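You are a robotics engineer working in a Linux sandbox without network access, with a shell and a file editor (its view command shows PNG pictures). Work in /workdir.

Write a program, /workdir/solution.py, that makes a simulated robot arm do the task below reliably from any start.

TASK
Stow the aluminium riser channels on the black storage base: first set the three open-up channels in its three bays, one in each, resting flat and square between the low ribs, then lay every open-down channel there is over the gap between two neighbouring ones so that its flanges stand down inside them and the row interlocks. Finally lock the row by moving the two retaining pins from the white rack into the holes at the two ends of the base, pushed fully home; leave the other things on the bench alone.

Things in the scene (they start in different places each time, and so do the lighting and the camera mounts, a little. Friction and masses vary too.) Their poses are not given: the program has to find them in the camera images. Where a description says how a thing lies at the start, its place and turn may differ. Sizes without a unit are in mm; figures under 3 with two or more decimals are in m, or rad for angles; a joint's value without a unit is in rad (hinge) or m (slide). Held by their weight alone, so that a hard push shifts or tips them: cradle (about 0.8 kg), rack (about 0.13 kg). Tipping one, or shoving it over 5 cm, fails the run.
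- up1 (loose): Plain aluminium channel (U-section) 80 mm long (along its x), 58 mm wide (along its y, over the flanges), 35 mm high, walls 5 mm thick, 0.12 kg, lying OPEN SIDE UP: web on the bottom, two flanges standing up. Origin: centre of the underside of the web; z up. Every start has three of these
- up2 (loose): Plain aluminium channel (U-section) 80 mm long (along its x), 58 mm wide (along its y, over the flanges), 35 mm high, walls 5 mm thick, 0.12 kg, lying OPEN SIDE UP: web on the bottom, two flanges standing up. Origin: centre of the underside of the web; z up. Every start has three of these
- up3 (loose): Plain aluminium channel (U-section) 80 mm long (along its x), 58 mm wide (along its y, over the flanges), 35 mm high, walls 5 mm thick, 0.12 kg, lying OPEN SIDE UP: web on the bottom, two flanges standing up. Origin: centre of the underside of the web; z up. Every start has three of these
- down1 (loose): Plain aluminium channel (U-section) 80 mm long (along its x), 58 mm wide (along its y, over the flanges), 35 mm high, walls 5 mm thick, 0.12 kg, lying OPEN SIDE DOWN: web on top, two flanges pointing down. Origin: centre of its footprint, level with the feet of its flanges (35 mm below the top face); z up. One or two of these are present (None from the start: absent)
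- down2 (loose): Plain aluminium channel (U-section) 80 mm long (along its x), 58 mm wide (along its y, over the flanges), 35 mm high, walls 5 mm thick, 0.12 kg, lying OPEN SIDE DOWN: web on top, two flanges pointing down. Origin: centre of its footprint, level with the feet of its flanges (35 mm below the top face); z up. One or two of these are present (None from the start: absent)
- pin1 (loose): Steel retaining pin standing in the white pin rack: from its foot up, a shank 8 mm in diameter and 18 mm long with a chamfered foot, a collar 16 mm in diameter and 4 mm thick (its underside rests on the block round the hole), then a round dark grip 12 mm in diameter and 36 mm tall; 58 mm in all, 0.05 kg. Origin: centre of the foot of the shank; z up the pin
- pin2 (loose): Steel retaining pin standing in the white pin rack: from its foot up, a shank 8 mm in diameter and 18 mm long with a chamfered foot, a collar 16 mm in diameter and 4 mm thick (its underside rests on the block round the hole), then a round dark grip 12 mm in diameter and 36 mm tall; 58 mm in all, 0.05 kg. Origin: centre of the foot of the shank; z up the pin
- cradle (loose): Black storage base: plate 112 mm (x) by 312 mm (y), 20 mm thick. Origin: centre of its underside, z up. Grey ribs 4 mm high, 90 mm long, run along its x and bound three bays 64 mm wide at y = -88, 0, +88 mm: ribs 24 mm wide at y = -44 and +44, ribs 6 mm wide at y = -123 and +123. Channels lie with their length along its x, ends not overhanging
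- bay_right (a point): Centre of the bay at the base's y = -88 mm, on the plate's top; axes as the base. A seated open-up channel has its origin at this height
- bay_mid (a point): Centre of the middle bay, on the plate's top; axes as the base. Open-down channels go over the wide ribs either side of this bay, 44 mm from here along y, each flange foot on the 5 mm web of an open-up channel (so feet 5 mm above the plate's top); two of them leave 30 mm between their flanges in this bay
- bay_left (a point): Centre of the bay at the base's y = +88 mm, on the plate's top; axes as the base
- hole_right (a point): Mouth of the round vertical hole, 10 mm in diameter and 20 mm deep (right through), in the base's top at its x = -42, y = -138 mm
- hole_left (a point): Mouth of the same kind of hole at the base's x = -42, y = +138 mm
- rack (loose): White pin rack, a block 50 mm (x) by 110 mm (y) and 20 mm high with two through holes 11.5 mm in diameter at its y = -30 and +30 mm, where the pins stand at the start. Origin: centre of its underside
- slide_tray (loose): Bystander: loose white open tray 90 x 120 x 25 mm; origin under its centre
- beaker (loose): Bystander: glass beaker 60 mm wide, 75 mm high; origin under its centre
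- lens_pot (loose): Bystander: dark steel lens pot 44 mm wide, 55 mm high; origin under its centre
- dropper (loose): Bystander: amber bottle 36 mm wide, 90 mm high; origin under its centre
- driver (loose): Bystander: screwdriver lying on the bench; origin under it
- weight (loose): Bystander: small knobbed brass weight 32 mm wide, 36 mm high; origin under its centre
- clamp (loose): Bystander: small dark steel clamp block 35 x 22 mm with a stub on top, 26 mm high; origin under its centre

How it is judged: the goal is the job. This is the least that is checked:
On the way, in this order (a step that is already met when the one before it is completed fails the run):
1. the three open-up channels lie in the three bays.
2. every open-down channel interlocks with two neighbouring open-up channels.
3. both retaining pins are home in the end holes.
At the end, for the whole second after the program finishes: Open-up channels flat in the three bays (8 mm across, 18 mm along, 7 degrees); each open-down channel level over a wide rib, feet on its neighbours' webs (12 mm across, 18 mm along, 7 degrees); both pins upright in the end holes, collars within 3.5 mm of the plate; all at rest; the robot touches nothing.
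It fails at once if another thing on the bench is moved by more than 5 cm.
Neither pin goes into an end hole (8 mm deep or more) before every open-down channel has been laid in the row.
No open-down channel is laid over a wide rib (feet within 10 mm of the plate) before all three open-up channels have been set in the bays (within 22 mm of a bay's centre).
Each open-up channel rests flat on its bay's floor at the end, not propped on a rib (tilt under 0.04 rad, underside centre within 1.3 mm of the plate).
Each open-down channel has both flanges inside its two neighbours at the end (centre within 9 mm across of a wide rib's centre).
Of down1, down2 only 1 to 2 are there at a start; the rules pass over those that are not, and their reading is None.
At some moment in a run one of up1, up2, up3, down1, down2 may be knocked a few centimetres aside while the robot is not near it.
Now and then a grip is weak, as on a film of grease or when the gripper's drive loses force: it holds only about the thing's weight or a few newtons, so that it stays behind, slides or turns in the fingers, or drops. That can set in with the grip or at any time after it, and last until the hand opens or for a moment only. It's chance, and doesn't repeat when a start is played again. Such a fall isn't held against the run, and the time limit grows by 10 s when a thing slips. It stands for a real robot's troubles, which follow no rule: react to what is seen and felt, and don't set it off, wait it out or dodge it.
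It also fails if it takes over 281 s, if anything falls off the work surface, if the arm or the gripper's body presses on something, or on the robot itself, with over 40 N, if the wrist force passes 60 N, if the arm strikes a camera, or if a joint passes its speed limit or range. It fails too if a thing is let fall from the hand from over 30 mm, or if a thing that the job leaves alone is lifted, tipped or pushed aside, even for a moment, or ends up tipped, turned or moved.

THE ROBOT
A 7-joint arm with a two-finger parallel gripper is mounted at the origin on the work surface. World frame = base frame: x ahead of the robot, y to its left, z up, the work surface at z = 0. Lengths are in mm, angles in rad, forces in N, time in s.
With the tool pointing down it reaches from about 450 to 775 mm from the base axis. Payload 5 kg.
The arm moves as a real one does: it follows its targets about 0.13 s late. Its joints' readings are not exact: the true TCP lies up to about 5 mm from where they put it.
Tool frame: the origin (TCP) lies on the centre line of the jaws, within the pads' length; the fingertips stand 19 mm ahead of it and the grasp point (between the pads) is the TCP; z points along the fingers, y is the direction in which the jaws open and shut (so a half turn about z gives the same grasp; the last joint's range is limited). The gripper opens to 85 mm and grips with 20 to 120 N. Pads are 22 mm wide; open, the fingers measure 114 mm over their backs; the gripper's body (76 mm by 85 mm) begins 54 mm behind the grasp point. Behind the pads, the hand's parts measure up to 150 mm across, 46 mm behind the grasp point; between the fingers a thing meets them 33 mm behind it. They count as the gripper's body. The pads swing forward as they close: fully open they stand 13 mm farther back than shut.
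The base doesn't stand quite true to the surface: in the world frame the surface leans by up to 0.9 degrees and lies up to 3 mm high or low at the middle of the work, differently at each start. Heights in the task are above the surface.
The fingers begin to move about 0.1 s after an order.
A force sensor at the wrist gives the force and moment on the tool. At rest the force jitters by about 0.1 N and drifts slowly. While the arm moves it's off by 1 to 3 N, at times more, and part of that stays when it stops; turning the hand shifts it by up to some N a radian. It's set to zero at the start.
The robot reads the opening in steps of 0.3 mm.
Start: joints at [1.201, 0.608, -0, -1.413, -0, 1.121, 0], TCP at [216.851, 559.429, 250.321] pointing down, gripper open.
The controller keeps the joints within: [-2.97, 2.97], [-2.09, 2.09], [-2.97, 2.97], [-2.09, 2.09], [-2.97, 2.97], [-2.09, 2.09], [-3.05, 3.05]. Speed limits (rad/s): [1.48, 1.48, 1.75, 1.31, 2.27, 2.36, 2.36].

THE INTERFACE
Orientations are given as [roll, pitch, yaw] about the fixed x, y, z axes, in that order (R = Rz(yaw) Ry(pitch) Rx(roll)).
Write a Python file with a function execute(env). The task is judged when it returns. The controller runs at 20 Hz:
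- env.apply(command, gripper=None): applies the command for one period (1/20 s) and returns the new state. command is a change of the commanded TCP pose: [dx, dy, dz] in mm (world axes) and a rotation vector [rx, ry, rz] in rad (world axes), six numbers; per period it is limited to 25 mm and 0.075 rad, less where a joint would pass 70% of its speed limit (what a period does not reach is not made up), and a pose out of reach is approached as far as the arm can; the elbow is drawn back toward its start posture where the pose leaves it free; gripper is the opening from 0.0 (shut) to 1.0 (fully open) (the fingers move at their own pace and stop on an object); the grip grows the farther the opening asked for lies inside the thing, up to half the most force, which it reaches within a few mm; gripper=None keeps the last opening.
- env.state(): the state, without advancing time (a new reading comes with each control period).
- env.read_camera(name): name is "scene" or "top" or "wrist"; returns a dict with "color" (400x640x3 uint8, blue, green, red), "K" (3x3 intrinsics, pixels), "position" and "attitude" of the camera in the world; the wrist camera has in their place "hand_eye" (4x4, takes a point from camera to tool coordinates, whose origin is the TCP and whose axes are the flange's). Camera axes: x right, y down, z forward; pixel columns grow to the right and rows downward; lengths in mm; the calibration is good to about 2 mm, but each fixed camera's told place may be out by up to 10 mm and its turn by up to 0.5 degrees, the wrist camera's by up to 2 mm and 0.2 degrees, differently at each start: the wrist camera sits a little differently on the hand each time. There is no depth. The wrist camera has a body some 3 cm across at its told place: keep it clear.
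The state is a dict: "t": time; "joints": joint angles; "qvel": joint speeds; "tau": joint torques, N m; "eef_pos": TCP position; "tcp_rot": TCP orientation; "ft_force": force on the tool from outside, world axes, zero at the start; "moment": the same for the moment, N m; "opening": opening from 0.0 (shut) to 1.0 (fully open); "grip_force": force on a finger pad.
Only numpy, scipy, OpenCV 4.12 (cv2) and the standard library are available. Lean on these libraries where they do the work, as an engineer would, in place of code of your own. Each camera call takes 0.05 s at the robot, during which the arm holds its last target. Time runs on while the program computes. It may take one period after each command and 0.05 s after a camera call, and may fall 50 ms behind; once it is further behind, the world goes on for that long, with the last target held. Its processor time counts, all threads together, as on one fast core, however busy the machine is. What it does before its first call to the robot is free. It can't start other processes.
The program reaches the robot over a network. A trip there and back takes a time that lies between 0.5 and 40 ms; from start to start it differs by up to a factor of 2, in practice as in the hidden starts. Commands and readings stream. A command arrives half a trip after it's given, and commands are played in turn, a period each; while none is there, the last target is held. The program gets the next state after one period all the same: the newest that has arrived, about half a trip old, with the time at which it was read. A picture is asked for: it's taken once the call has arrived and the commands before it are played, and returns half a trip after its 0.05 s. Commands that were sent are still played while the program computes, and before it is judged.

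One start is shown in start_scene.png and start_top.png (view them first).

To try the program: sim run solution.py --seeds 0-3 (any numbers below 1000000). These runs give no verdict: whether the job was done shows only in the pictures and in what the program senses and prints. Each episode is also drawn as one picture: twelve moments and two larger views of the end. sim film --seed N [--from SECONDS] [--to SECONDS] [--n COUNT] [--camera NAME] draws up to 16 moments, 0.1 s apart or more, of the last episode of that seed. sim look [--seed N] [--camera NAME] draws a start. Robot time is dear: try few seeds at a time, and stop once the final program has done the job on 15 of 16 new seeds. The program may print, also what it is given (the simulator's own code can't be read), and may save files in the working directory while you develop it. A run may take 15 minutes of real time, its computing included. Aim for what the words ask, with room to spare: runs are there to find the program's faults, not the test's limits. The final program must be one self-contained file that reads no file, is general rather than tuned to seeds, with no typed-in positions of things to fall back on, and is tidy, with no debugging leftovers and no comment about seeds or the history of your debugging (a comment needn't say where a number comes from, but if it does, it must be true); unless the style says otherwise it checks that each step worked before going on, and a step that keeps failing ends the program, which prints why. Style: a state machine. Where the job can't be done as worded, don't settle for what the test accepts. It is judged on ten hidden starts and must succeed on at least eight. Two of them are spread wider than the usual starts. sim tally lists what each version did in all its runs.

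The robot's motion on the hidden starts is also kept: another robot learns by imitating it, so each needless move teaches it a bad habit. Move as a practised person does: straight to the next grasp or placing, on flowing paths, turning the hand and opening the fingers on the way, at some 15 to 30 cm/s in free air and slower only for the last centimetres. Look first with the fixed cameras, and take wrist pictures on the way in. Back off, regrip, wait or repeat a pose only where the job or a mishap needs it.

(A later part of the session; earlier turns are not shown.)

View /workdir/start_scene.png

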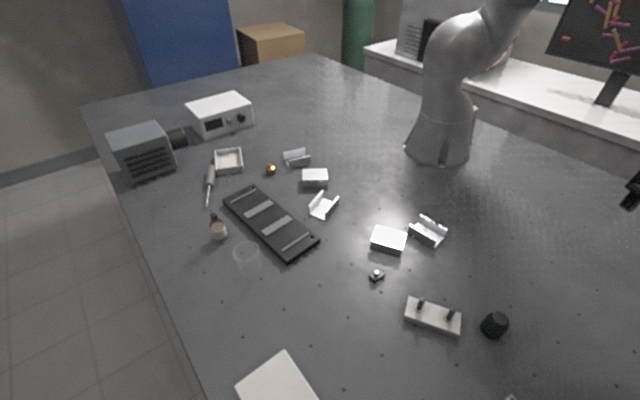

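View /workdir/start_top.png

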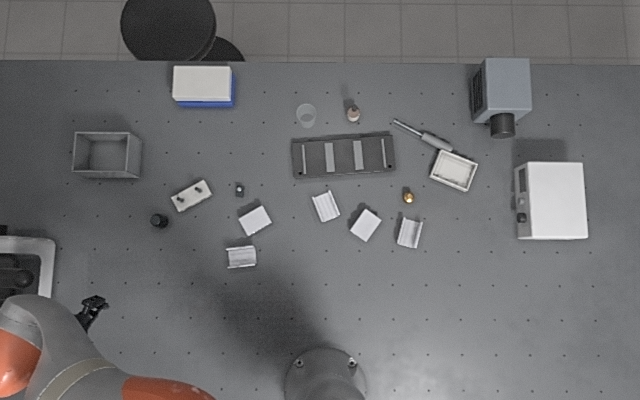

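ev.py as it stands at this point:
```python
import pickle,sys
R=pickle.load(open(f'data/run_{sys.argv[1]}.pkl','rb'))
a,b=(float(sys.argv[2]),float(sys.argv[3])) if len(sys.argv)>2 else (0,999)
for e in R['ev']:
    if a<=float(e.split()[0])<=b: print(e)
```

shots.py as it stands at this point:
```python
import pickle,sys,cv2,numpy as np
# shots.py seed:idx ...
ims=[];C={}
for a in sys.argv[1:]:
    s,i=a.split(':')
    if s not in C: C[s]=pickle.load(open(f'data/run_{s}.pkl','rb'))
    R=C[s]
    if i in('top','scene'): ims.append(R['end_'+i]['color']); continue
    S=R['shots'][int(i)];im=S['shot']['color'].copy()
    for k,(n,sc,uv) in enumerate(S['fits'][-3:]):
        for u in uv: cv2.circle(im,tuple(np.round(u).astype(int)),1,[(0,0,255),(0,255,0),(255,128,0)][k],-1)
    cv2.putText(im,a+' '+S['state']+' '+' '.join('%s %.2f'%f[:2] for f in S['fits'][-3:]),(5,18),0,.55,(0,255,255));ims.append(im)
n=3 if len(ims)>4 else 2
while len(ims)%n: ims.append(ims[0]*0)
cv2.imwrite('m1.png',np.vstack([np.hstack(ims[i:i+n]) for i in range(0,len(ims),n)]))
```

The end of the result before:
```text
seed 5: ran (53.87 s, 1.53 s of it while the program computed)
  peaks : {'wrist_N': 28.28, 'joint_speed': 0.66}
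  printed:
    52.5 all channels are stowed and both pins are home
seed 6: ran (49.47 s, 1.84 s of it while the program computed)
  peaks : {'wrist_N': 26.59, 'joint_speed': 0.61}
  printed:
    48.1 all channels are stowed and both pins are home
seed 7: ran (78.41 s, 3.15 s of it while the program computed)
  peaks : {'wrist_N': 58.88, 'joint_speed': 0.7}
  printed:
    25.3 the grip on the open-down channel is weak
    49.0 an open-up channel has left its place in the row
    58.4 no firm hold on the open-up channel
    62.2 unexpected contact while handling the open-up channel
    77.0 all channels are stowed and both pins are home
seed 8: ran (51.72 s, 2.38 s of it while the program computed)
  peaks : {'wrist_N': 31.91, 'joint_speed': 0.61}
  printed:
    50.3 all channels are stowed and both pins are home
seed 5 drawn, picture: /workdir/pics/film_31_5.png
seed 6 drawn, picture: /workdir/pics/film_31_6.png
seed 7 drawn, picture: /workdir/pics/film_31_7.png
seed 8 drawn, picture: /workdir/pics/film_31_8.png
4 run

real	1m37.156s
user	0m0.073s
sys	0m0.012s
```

```bash
cd /workdir; python3 ev.py 7 46 66; for s in 5 6 7 8; do python3 ev.py $s | grep lower | awk '{printf "%s%s ",substr($3,1,1),$4}'; echo; done; python3 ev.py 5 0 20 | grep -v held
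```

View /workdir/pics/film_31_7.png

```text
46.20 grasp
46.55 lift
46.95 carry
48.97    held 0.13 -0.0 1.0 -46.2 | 0.0 0.0 26.9  d=[0. 0. 0.]
48.97    #36 BASE 0.65 n=130 646.1 -36.3 4.6 | 0.8 -0.5 -4.8
48.97    #36 UP 0.26 n=130 636.4 -126.3 22.9 | -1.9 -0.5 175.1
48.97 !! an open-up channel has left its place in the row
48.97 put_back
51.48    held 0.31 -0.0 1.0 -46.2 | 0.0 0.0 26.9  d=[0. 0. 0.]
52.83    lower True dz=8.0 F=[-2.4 -1.2 12. ]
52.83 release
53.48    #38 PIN 0.55 n=94 582.0 295.3 12.0 | 0.3 0.1 22.0
53.48    seat None -91.5 325.2 3.4 | -0.2 1.0 26.8
53.48 choose
53.48 approach
55.24    #39 UP 0.20 n=124 635.4 -124.8 23.1 | -1.4 -0.5 175.1
55.24    #39 UP 0.60 n=71 600.8 -128.0 11.1 | -1.8 -0.5 174.4
55.90    #40 UP 0.60 n=106 598.2 -122.6 9.8 | -1.5 -0.6 174.9
55.90    #40 UP 0.62 n=107 596.5 -122.1 6.9 | -1.7 -0.5 175.2
58.16    lower False dz=0.0 F=[ 0.3  0.9 -0.3]
58.16 grasp
58.36 !! no firm hold on the open-up channel
58.36 release
59.02    #41 UP 0.50 n=110 597.3 -123.2 10.2 | -1.2 -0.5 175.8
59.02    #41 BASE 0.51 n=154 641.6 -43.6 5.0 | 0.7 -0.6 -3.8
59.02    seat None -38.8 -82.3 6.6 | -0.5 -1.2 179.6
59.02 choose
59.02 approach
59.18    #42 UP 0.57 n=104 598.6 -128.5 10.0 | -1.2 -0.4 175.6
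59.18    #42 UP 0.57 n=104 598.4 -128.5 9.6 | -1.2 -0.5 175.6
59.57    #43 UP 0.58 n=99 599.3 -128.9 9.7 | -1.2 -0.3 175.5
59.57    #43 UP 0.59 n=99 598.4 -128.9 7.8 | -1.2 -0.3 175.6
61.90    lower False dz=0.0 F=[ 0.5  0.1 -0.7]
61.90 grasp
62.20 lift
62.25 !! unexpected contact while handling the open-up channel
62.25 back_off
62.90 carry
63.01    #44 UP 0.36 n=141 16.4 -0.7 36.7 | 179.9 -34.5 179.9
63.01    held 0.36 16.4 0.7 -36.7 | -0.1 34.5 -179.9  d=[17.7  0.4  6.2]
63.01    #44 BASE 0.66 n=118 642.5 -41.6 4.7 | 0.8 -0.6 -2.9
63.01    #44 BASE 0.61 n=115 641.1 -41.5 4.2 | 0.7 -0.6 -3.0
64.54    #45 UP 0.35 n=143 16.4 -0.3 40.4 | 179.9 -35.5 179.9
64.54    held 0.34 16.4 0.7 -36.7 | -0.1 34.5 -179.9  d=[0. 0. 0.]
64.54    #45 BASE 0.83 n=105 643.3 -42.5 4.2 | 0.7 -0.6 -3.1
64.54    #45 BASE 0.84 n=105 643.1 -42.5 3.6 | 0.5 -0.7 -3.0
65.16 seat
65.86    lower True dz=0.7 F=[-2.  -0.1  5.5]
65.86 release
Tdz=0.9 Tdz=0.4 Tdz=0.2 Tdz=-0.1 Tdz=-0.3 Fdz=13.9 Fdz=5.8 Tdz=2.5 Fdz=13.9 Fdz=5.9 Tdz=1.3 
Tdz=0.8 Tdz=0.8 Tdz=-0.0 Tdz=-1.2 Fdz=13.8 Fdz=5.7 Tdz=2.4 Fdz=13.9 Fdz=5.7 Tdz=2.3 
Tdz=0.6 Tdz=0.1 Tdz=-1.4 Fdz=-29.3 Tdz=-1.9 Fdz=0.0 Fdz=13.9 Fdz=5.8 Tdz=2.4 Tdz=8.0 Fdz=0.0 Fdz=0.0 Tdz=0.7 Fdz=14.7 Fdz=6.7 Tdz=2.4 
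Tdz=0.4 Tdz=1.0 Tdz=0.9 Fdz=0.0 Tdz=-1.0 Fdz=13.9 Fdz=5.8 Tdz=1.9 Fdz=14.0 Fdz=5.9 Tdz=3.0 
0.00 survey
0.00 choose
0.00 approach
3.83    #2 UP 0.77 n=158 467.1 -18.2 -1.3 | -0.0 -0.0 1.6
3.83    #2 UP 0.77 n=158 467.1 -18.2 -1.3 | -0.0 -0.0 1.6
4.44    #3 UP 0.73 n=150 467.2 -18.0 -1.0 | 0.1 -0.1 1.6
4.44    #3 UP 0.73 n=150 467.3 -18.0 -0.7 | 0.1 -0.1 1.6
4.99 grasp
5.29 lift
5.69 carry
6.75    #4 BASE 0.86 n=207 685.8 65.1 1.4 | 0.7 0.1 -3.6
6.75    #4 BASE 0.86 n=207 685.8 65.1 1.4 | 0.7 0.0 -3.6
7.57    #5 BASE 0.70 n=118 684.3 65.3 1.2 | 0.7 0.1 -3.8
8.02 seat
8.42    lower True dz=0.9 F=[-1.7 -0.6 11.1]
8.42 release
9.07    #6 UP 0.75 n=163 690.2 153.0 23.3 | 1.2 -0.1 -3.8
9.07    #6 BASE 0.78 n=144 684.4 65.0 1.3 | 0.6 -0.1 -3.8
9.07    seat 2 -0.0 88.5 21.1 | 0.5 0.0 0.1
9.07 choose
9.07 approach
10.83    #7 UP 0.75 n=139 520.5 -238.0 -3.1 | -0.2 -0.1 125.7
10.83    #7 UP 0.75 n=139 520.5 -238.0 -3.1 | -0.2 -0.1 125.7
11.44    #8 UP 0.77 n=149 520.5 -237.9 -3.0 | -0.2 -0.2 125.6
11.44    #8 UP 0.77 n=149 520.5 -237.9 -3.0 | -0.3 -0.2 125.6
11.99 grasp
12.29 lift
12.69 carry
14.11    #9 BASE 0.78 n=176 686.0 66.6 1.4 | 0.7 -0.2 -3.1
14.78    #10 BASE 0.70 n=167 685.3 64.8 1.3 | 0.8 -0.3 -3.4
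15.22 seat
15.68    lower True dz=0.4 F=[-1.4 -0.7  5.5]
15.68 release
16.33    #11 UP 0.71 n=150 685.6 64.5 21.9 | -0.1 -0.0 176.5
16.33    #11 BASE 0.74 n=176 685.3 64.6 1.4 | 0.8 -0.4 -3.4
16.33    #11 UP 0.72 n=100 690.5 153.0 23.2 | 1.3 -0.3 -3.6
16.33    seat 1 0.4 0.1 20.5 | 0.6 -0.4 179.9
16.33 choose
16.33 approach
18.14    #12 UP 0.72 n=127 389.3 -252.4 -3.6 | 0.1 -0.2 37.3
18.14    #12 UP 0.72 n=127 389.3 -252.4 -3.6 | 0.1 -0.2 37.3
18.75    #13 UP 0.76 n=152 389.2 -252.8 -4.0 | 0.1 -0.2 37.4
18.75    #13 UP 0.76 n=152 389.2 -252.8 -4.2 | 0.1 -0.2 37.4
19.30 grasp
19.60 lift
20.00 carry
```

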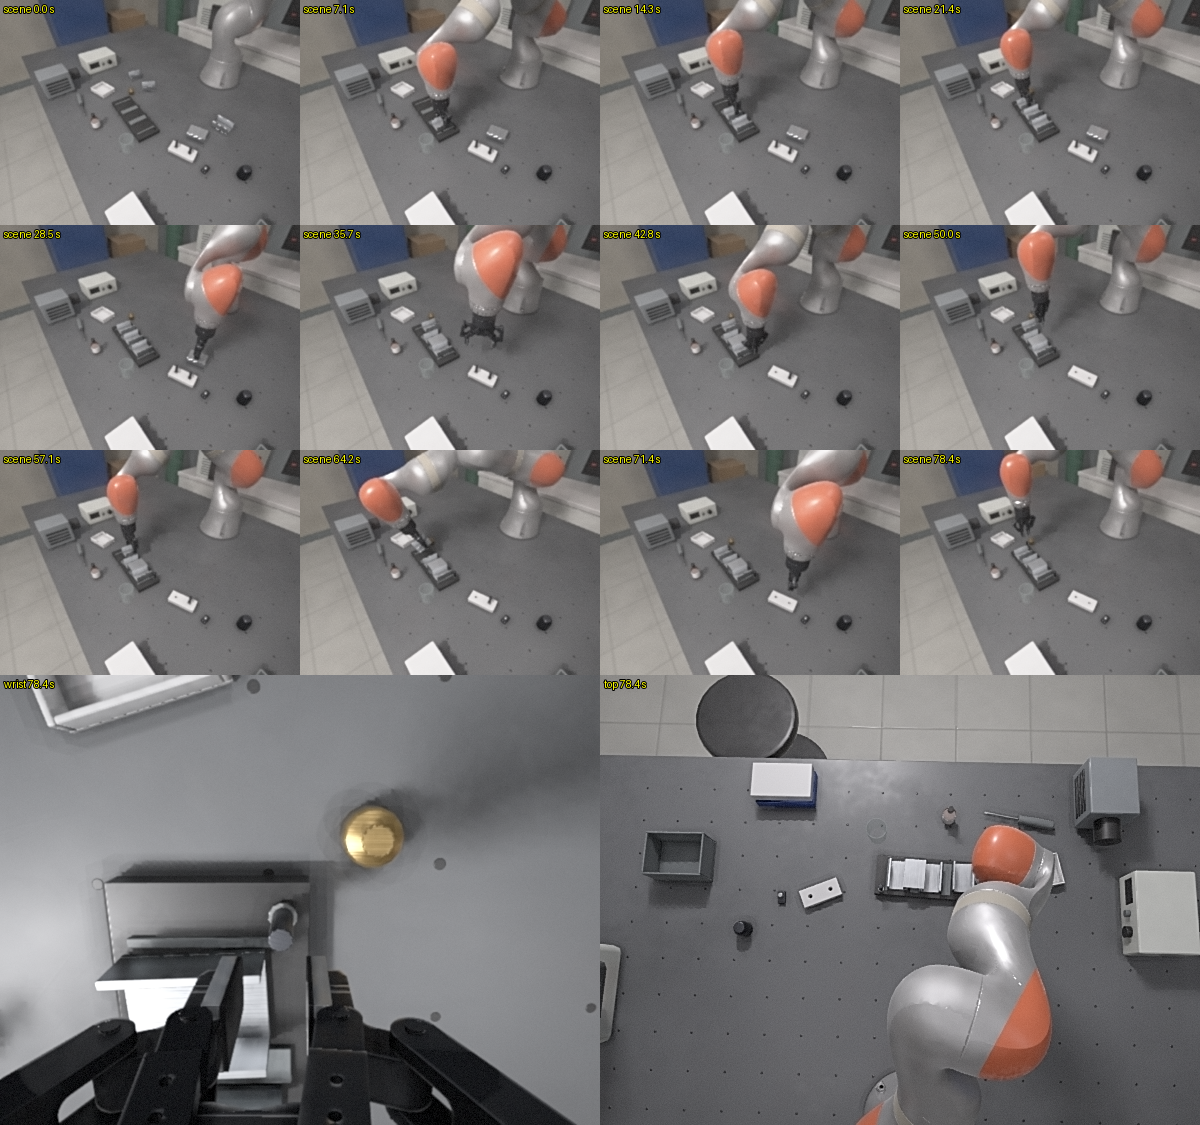

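```bash
cd /workdir; python3 shots.py 7:36 7:39 7:40 7:44; python3 ev.py 7 0 47 | grep -E "UP|seat |BASE" | cut -c1-80 | tail -32
```

View /workdir/m1.png

```text
14.45    #11 UP 0.68 n=98 650.9 54.4 26.5 | 1.2 -0.1 -4.4
14.45    seat 1 -0.0 0.6 20.4 | -0.2 -0.7 -180.0
16.12    #12 UP 0.60 n=129 422.3 -358.9 0.1 | -0.0 0.0 172.0
16.12    #12 UP 0.60 n=129 422.3 -358.9 0.1 | -0.0 0.0 172.0
16.77    #13 UP 0.70 n=151 422.0 -359.2 -1.1 | 0.2 0.1 171.8
16.77    #13 UP 0.69 n=151 421.9 -359.2 -1.6 | 0.1 0.0 171.7
19.33    #14 BASE 0.77 n=117 643.6 -34.5 4.7 | 0.5 -0.5 -4.5
19.99    #15 BASE 0.70 n=89 642.4 -34.2 4.5 | 0.5 -0.5 -4.4
21.86    #16 UP 0.64 n=148 635.0 -122.0 23.7 | -1.3 -0.5 175.7
21.86    #16 BASE 0.74 n=107 643.7 -34.3 4.7 | 0.4 -0.5 -4.2
21.86    #16 UP 0.67 n=106 643.9 -33.2 25.4 | -0.9 0.1 175.7
21.86    seat 0 -2.1 -88.0 19.7 | -0.8 -1.0 179.9
27.82    seat None -182.7 270.6 -1.2 | 0.3 -1.0 118.5
30.64    #23 BASE 0.71 n=80 645.5 -33.3 4.4 | 0.4 -0.6 -3.9
30.64    #23 BASE 0.71 n=80 646.0 -33.4 4.0 | 0.4 -0.6 -3.8
30.64    #23 UP 0.69 n=112 651.5 54.3 26.0 | 1.1 -0.1 -4.0
30.64    #23 UP 0.71 n=68 644.7 -33.0 24.6 | -0.7 -0.1 175.6
31.43    #24 BASE 0.86 n=113 644.5 -33.9 4.6 | 0.6 -0.6 -4.3
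31.43    #24 BASE 0.86 n=113 644.5 -33.9 4.6 | 0.7 -0.5 -4.3
33.33    #25 BASE 0.80 n=94 644.3 -33.9 5.2 | 0.7 -0.6 -4.2
33.33    #25 UP 0.62 n=64 651.1 54.0 26.8 | 1.4 -0.1 -4.0
33.33    #25 UP 0.61 n=79 635.1 -122.1 24.0 | -1.3 -0.4 175.2
33.33    #25 UP 0.60 n=62 644.2 -33.8 25.6 | -0.7 -0.1 175.7
33.33    seat 1 0.2 44.2 24.4 | 0.5 -0.8 -180.0
35.80    #28 BASE 0.86 n=78 643.9 -33.8 5.2 | 0.7 -0.6 -4.5
35.80    seat None -58.5 273.4 13.2 | -0.4 1.0 26.9
40.12    #31 BASE 0.48 n=10 643.7 -34.5 5.2 | 0.7 -0.6 -4.5
40.12    #31 BASE 0.54 n=18 643.9 -22.4 5.7 | 0.7 -0.5 -4.7
40.86    #32 BASE 0.52 n=77 644.3 -30.0 3.3 | 0.5 -0.5 -4.9
40.86    #32 BASE 0.70 n=61 644.2 -35.1 4.9 | 0.7 -0.5 -4.4
43.46    #33 BASE 0.69 n=74 644.0 -34.8 5.0 | 0.7 -0.4 -4.4
43.46    seat 0 -41.7 136.7 4.0 | 0.0 0.9 49.1
```

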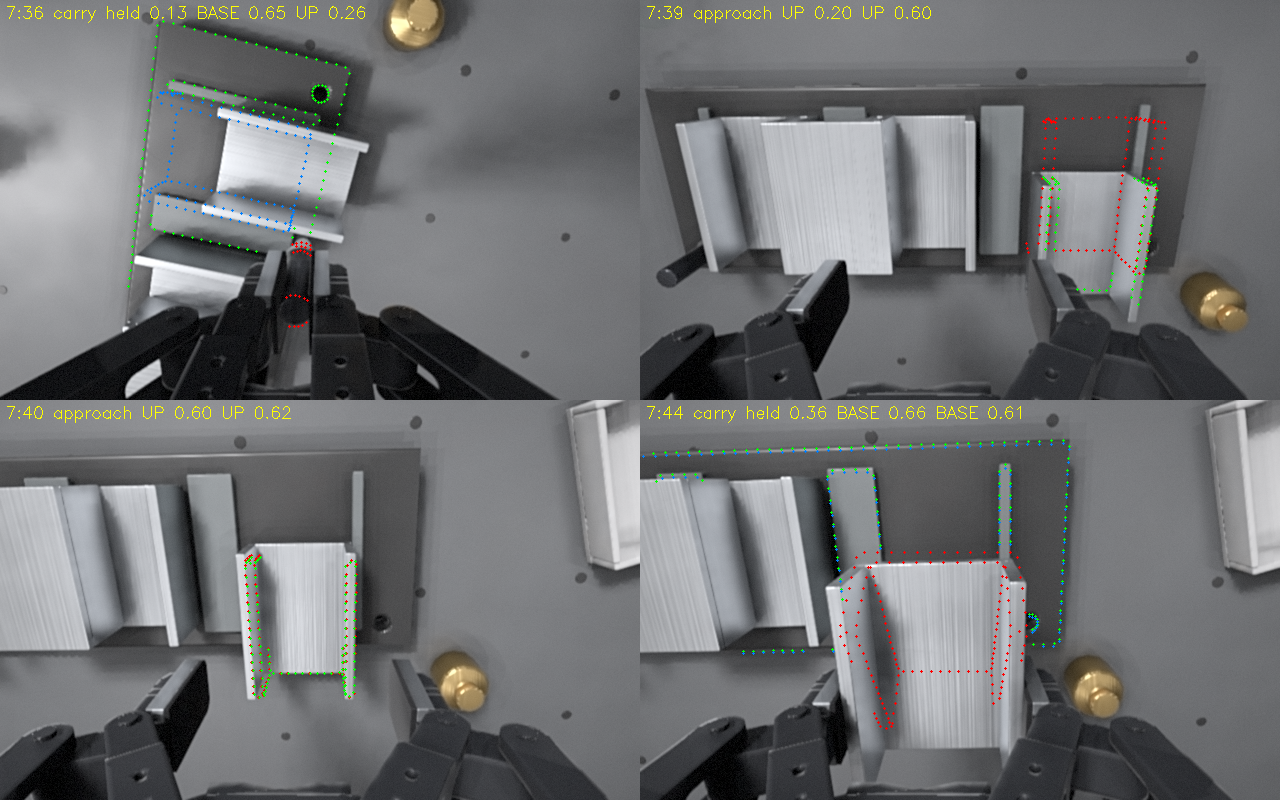

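```bash
cd /workdir; sim film --seed 7 --from 33 --to 48 --n 16 --camera top; python3 ev.py 7 33.3 40 | cut -c1-90;  python3 ev.py 8 20 30| cut -c1-90; python3 -c "
import pickle
R=pickle.load(open('data/run_8.pkl','rb'))
for n,T in R['shots'][2]['world']: print(n,T[:3,3].round())"
```

```text
picture: /workdir/pics/part_0_7.png
33.33    #25 DOWN 0.68 n=81 647.5 9.8 30.1 | -0.2 -0.2 175.8
33.33    #25 BASE 0.80 n=94 644.3 -33.9 5.2 | 0.7 -0.6 -4.2
33.33    #25 UP 0.62 n=64 651.1 54.0 26.8 | 1.4 -0.1 -4.0
33.33    #25 UP 0.61 n=79 635.1 -122.1 24.0 | -1.3 -0.4 175.2
33.33    #25 UP 0.60 n=62 644.2 -33.8 25.6 | -0.7 -0.1 175.7
33.33    seat 1 0.2 44.2 24.4 | 0.5 -0.8 -180.0
33.33 choose
33.33 approach
34.22    #26 RACK 0.83 n=58 598.4 265.9 18.9 | -0.0 0.1 22.5
34.22    #26 RACK 0.82 n=60 594.4 268.0 10.7 | 0.0 0.0 22.5
34.22    #26 PIN 0.46 n=96 610.0 234.1 20.9 | 0.0 -0.0 22.5
34.88    #27 RACK 0.64 n=70 600.8 268.0 18.9 | -0.0 0.1 22.5
34.88    #27 RACK 0.62 n=69 600.1 267.5 19.6 | -0.1 0.2 24.0
34.88    #27 PIN 0.38 n=94 609.3 241.5 20.9 | -0.0 0.0 22.5
34.88 search
35.80    #28 BASE 0.86 n=78 643.9 -33.8 5.2 | 0.7 -0.6 -4.5
35.80    #28 RACK 0.79 n=80 595.9 270.5 19.1 | -0.1 0.2 22.4
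35.80    #28 PIN 0.62 n=64 606.6 243.1 21.1 | -0.1 0.2 22.4
35.80    seat None -58.5 273.4 13.2 | -0.4 1.0 26.9
35.80 choose
35.80 approach
36.03    #29 RACK 0.79 n=80 595.7 270.9 19.3 | -0.1 0.3 22.5
36.03    #29 RACK 0.78 n=80 595.8 271.0 20.3 | -0.1 0.3 22.5
36.03    #29 PIN 0.62 n=68 606.2 243.3 21.4 | -0.0 0.0 22.4
36.65    #30 RACK 0.72 n=76 598.0 268.5 19.7 | -0.1 0.5 22.6
36.65    #30 RACK 0.86 n=80 593.6 268.8 10.4 | -0.1 0.3 22.5
36.65    #30 PIN 0.57 n=94 605.0 241.9 12.4 | -0.0 -0.0 22.4
38.92    lower False dz=0.0 F=[0.4 0.4 0.8]
38.92 grasp
39.27 lift
39.67 carry
20.63    held 0.62 0.3 1.3 -29.7 | -0.1 -1.0 0.0  d=[ 0.2 -0.  -0.4]
20.63    #15 BASE 0.66 n=75 616.1 -51.5 2.8 | -0.3 -0.1 5.1
21.08 seat
21.48    lower True dz=0.9 F=[-1.2  0.1 10.7]
21.48 release
22.14    #16 UP 0.68 n=149 623.7 -139.3 23.9 | 0.4 0.3 5.1
22.14    #16 BASE 0.73 n=105 616.0 -51.2 2.6 | -0.2 -0.3 5.1
22.14    #16 UP 0.70 n=120 615.7 -50.7 24.4 | -1.1 -0.3 -174.8
22.14    seat 0 -0.1 -88.5 20.9 | 0.7 0.6 0.0
22.14 choose
22.14 approach
23.67    #17 DOWN 0.07 n=106 476.2 185.5 2.7 | 0.0 -0.0 7.1
23.67    #17 DOWN 0.13 n=90 473.2 207.7 1.4 | 0.0 0.0 10.2
24.27    #18 DOWN 0.07 n=74 469.9 185.5 1.5 | 0.0 0.0 6.6
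24.27    #18 DOWN 0.19 n=83 473.4 201.8 1.8 | -0.0 0.0 7.2
24.27    #18 DOWN 0.75 n=112 466.1 259.4 2.1 | 0.1 0.0 7.1
24.27 choose
24.27 approach
24.68    #19 DOWN 0.76 n=112 466.1 259.8 2.2 | 0.1 0.0 7.1
24.68    #19 DOWN 0.76 n=112 466.1 259.8 2.2 | 0.1 0.0 7.1
25.34    #20 DOWN 0.77 n=77 466.1 259.5 1.9 | 0.1 -0.0 7.0
25.34    #20 DOWN 0.77 n=77 465.9 259.5 1.5 | 0.1 0.0 7.0
27.54    lower False dz=0.0 F=[-0.2 -0.6  0. ]
27.54 grasp
27.84 lift
28.24 carry
29.40    held 0.56 -0.4 1.2 -29.2 | -0.0 -0.1 -0.0  d=[-0.3  0.2  0.3]
29.40    #21 BASE 0.73 n=108 616.2 -52.2 2.4 | -0.3 -0.3 5.1
29.40    #21 BASE 0.73 n=103 616.1 -52.3 1.7 | -0.2 -0.3 5.0
29.40    #21 UP 0.68 n=105 615.8 -50.2 24.0 | -0.8 -0.1 -174.7
29.40    #21 UP 0.68 n=113 609.2 36.0 23.2 | -0.4 -0.3 -175.5
BASE [616. -61.  -0.]
RACK [546. 392.   0.]
UP [ 404. -231.   -0.]
UP [341. 257.  -0.]
UP [ 379. -391.    0.]
DOWN [463. 181.   0.]
PIN [558. 364.   2.]
PIN [535. 420.   2.]
```

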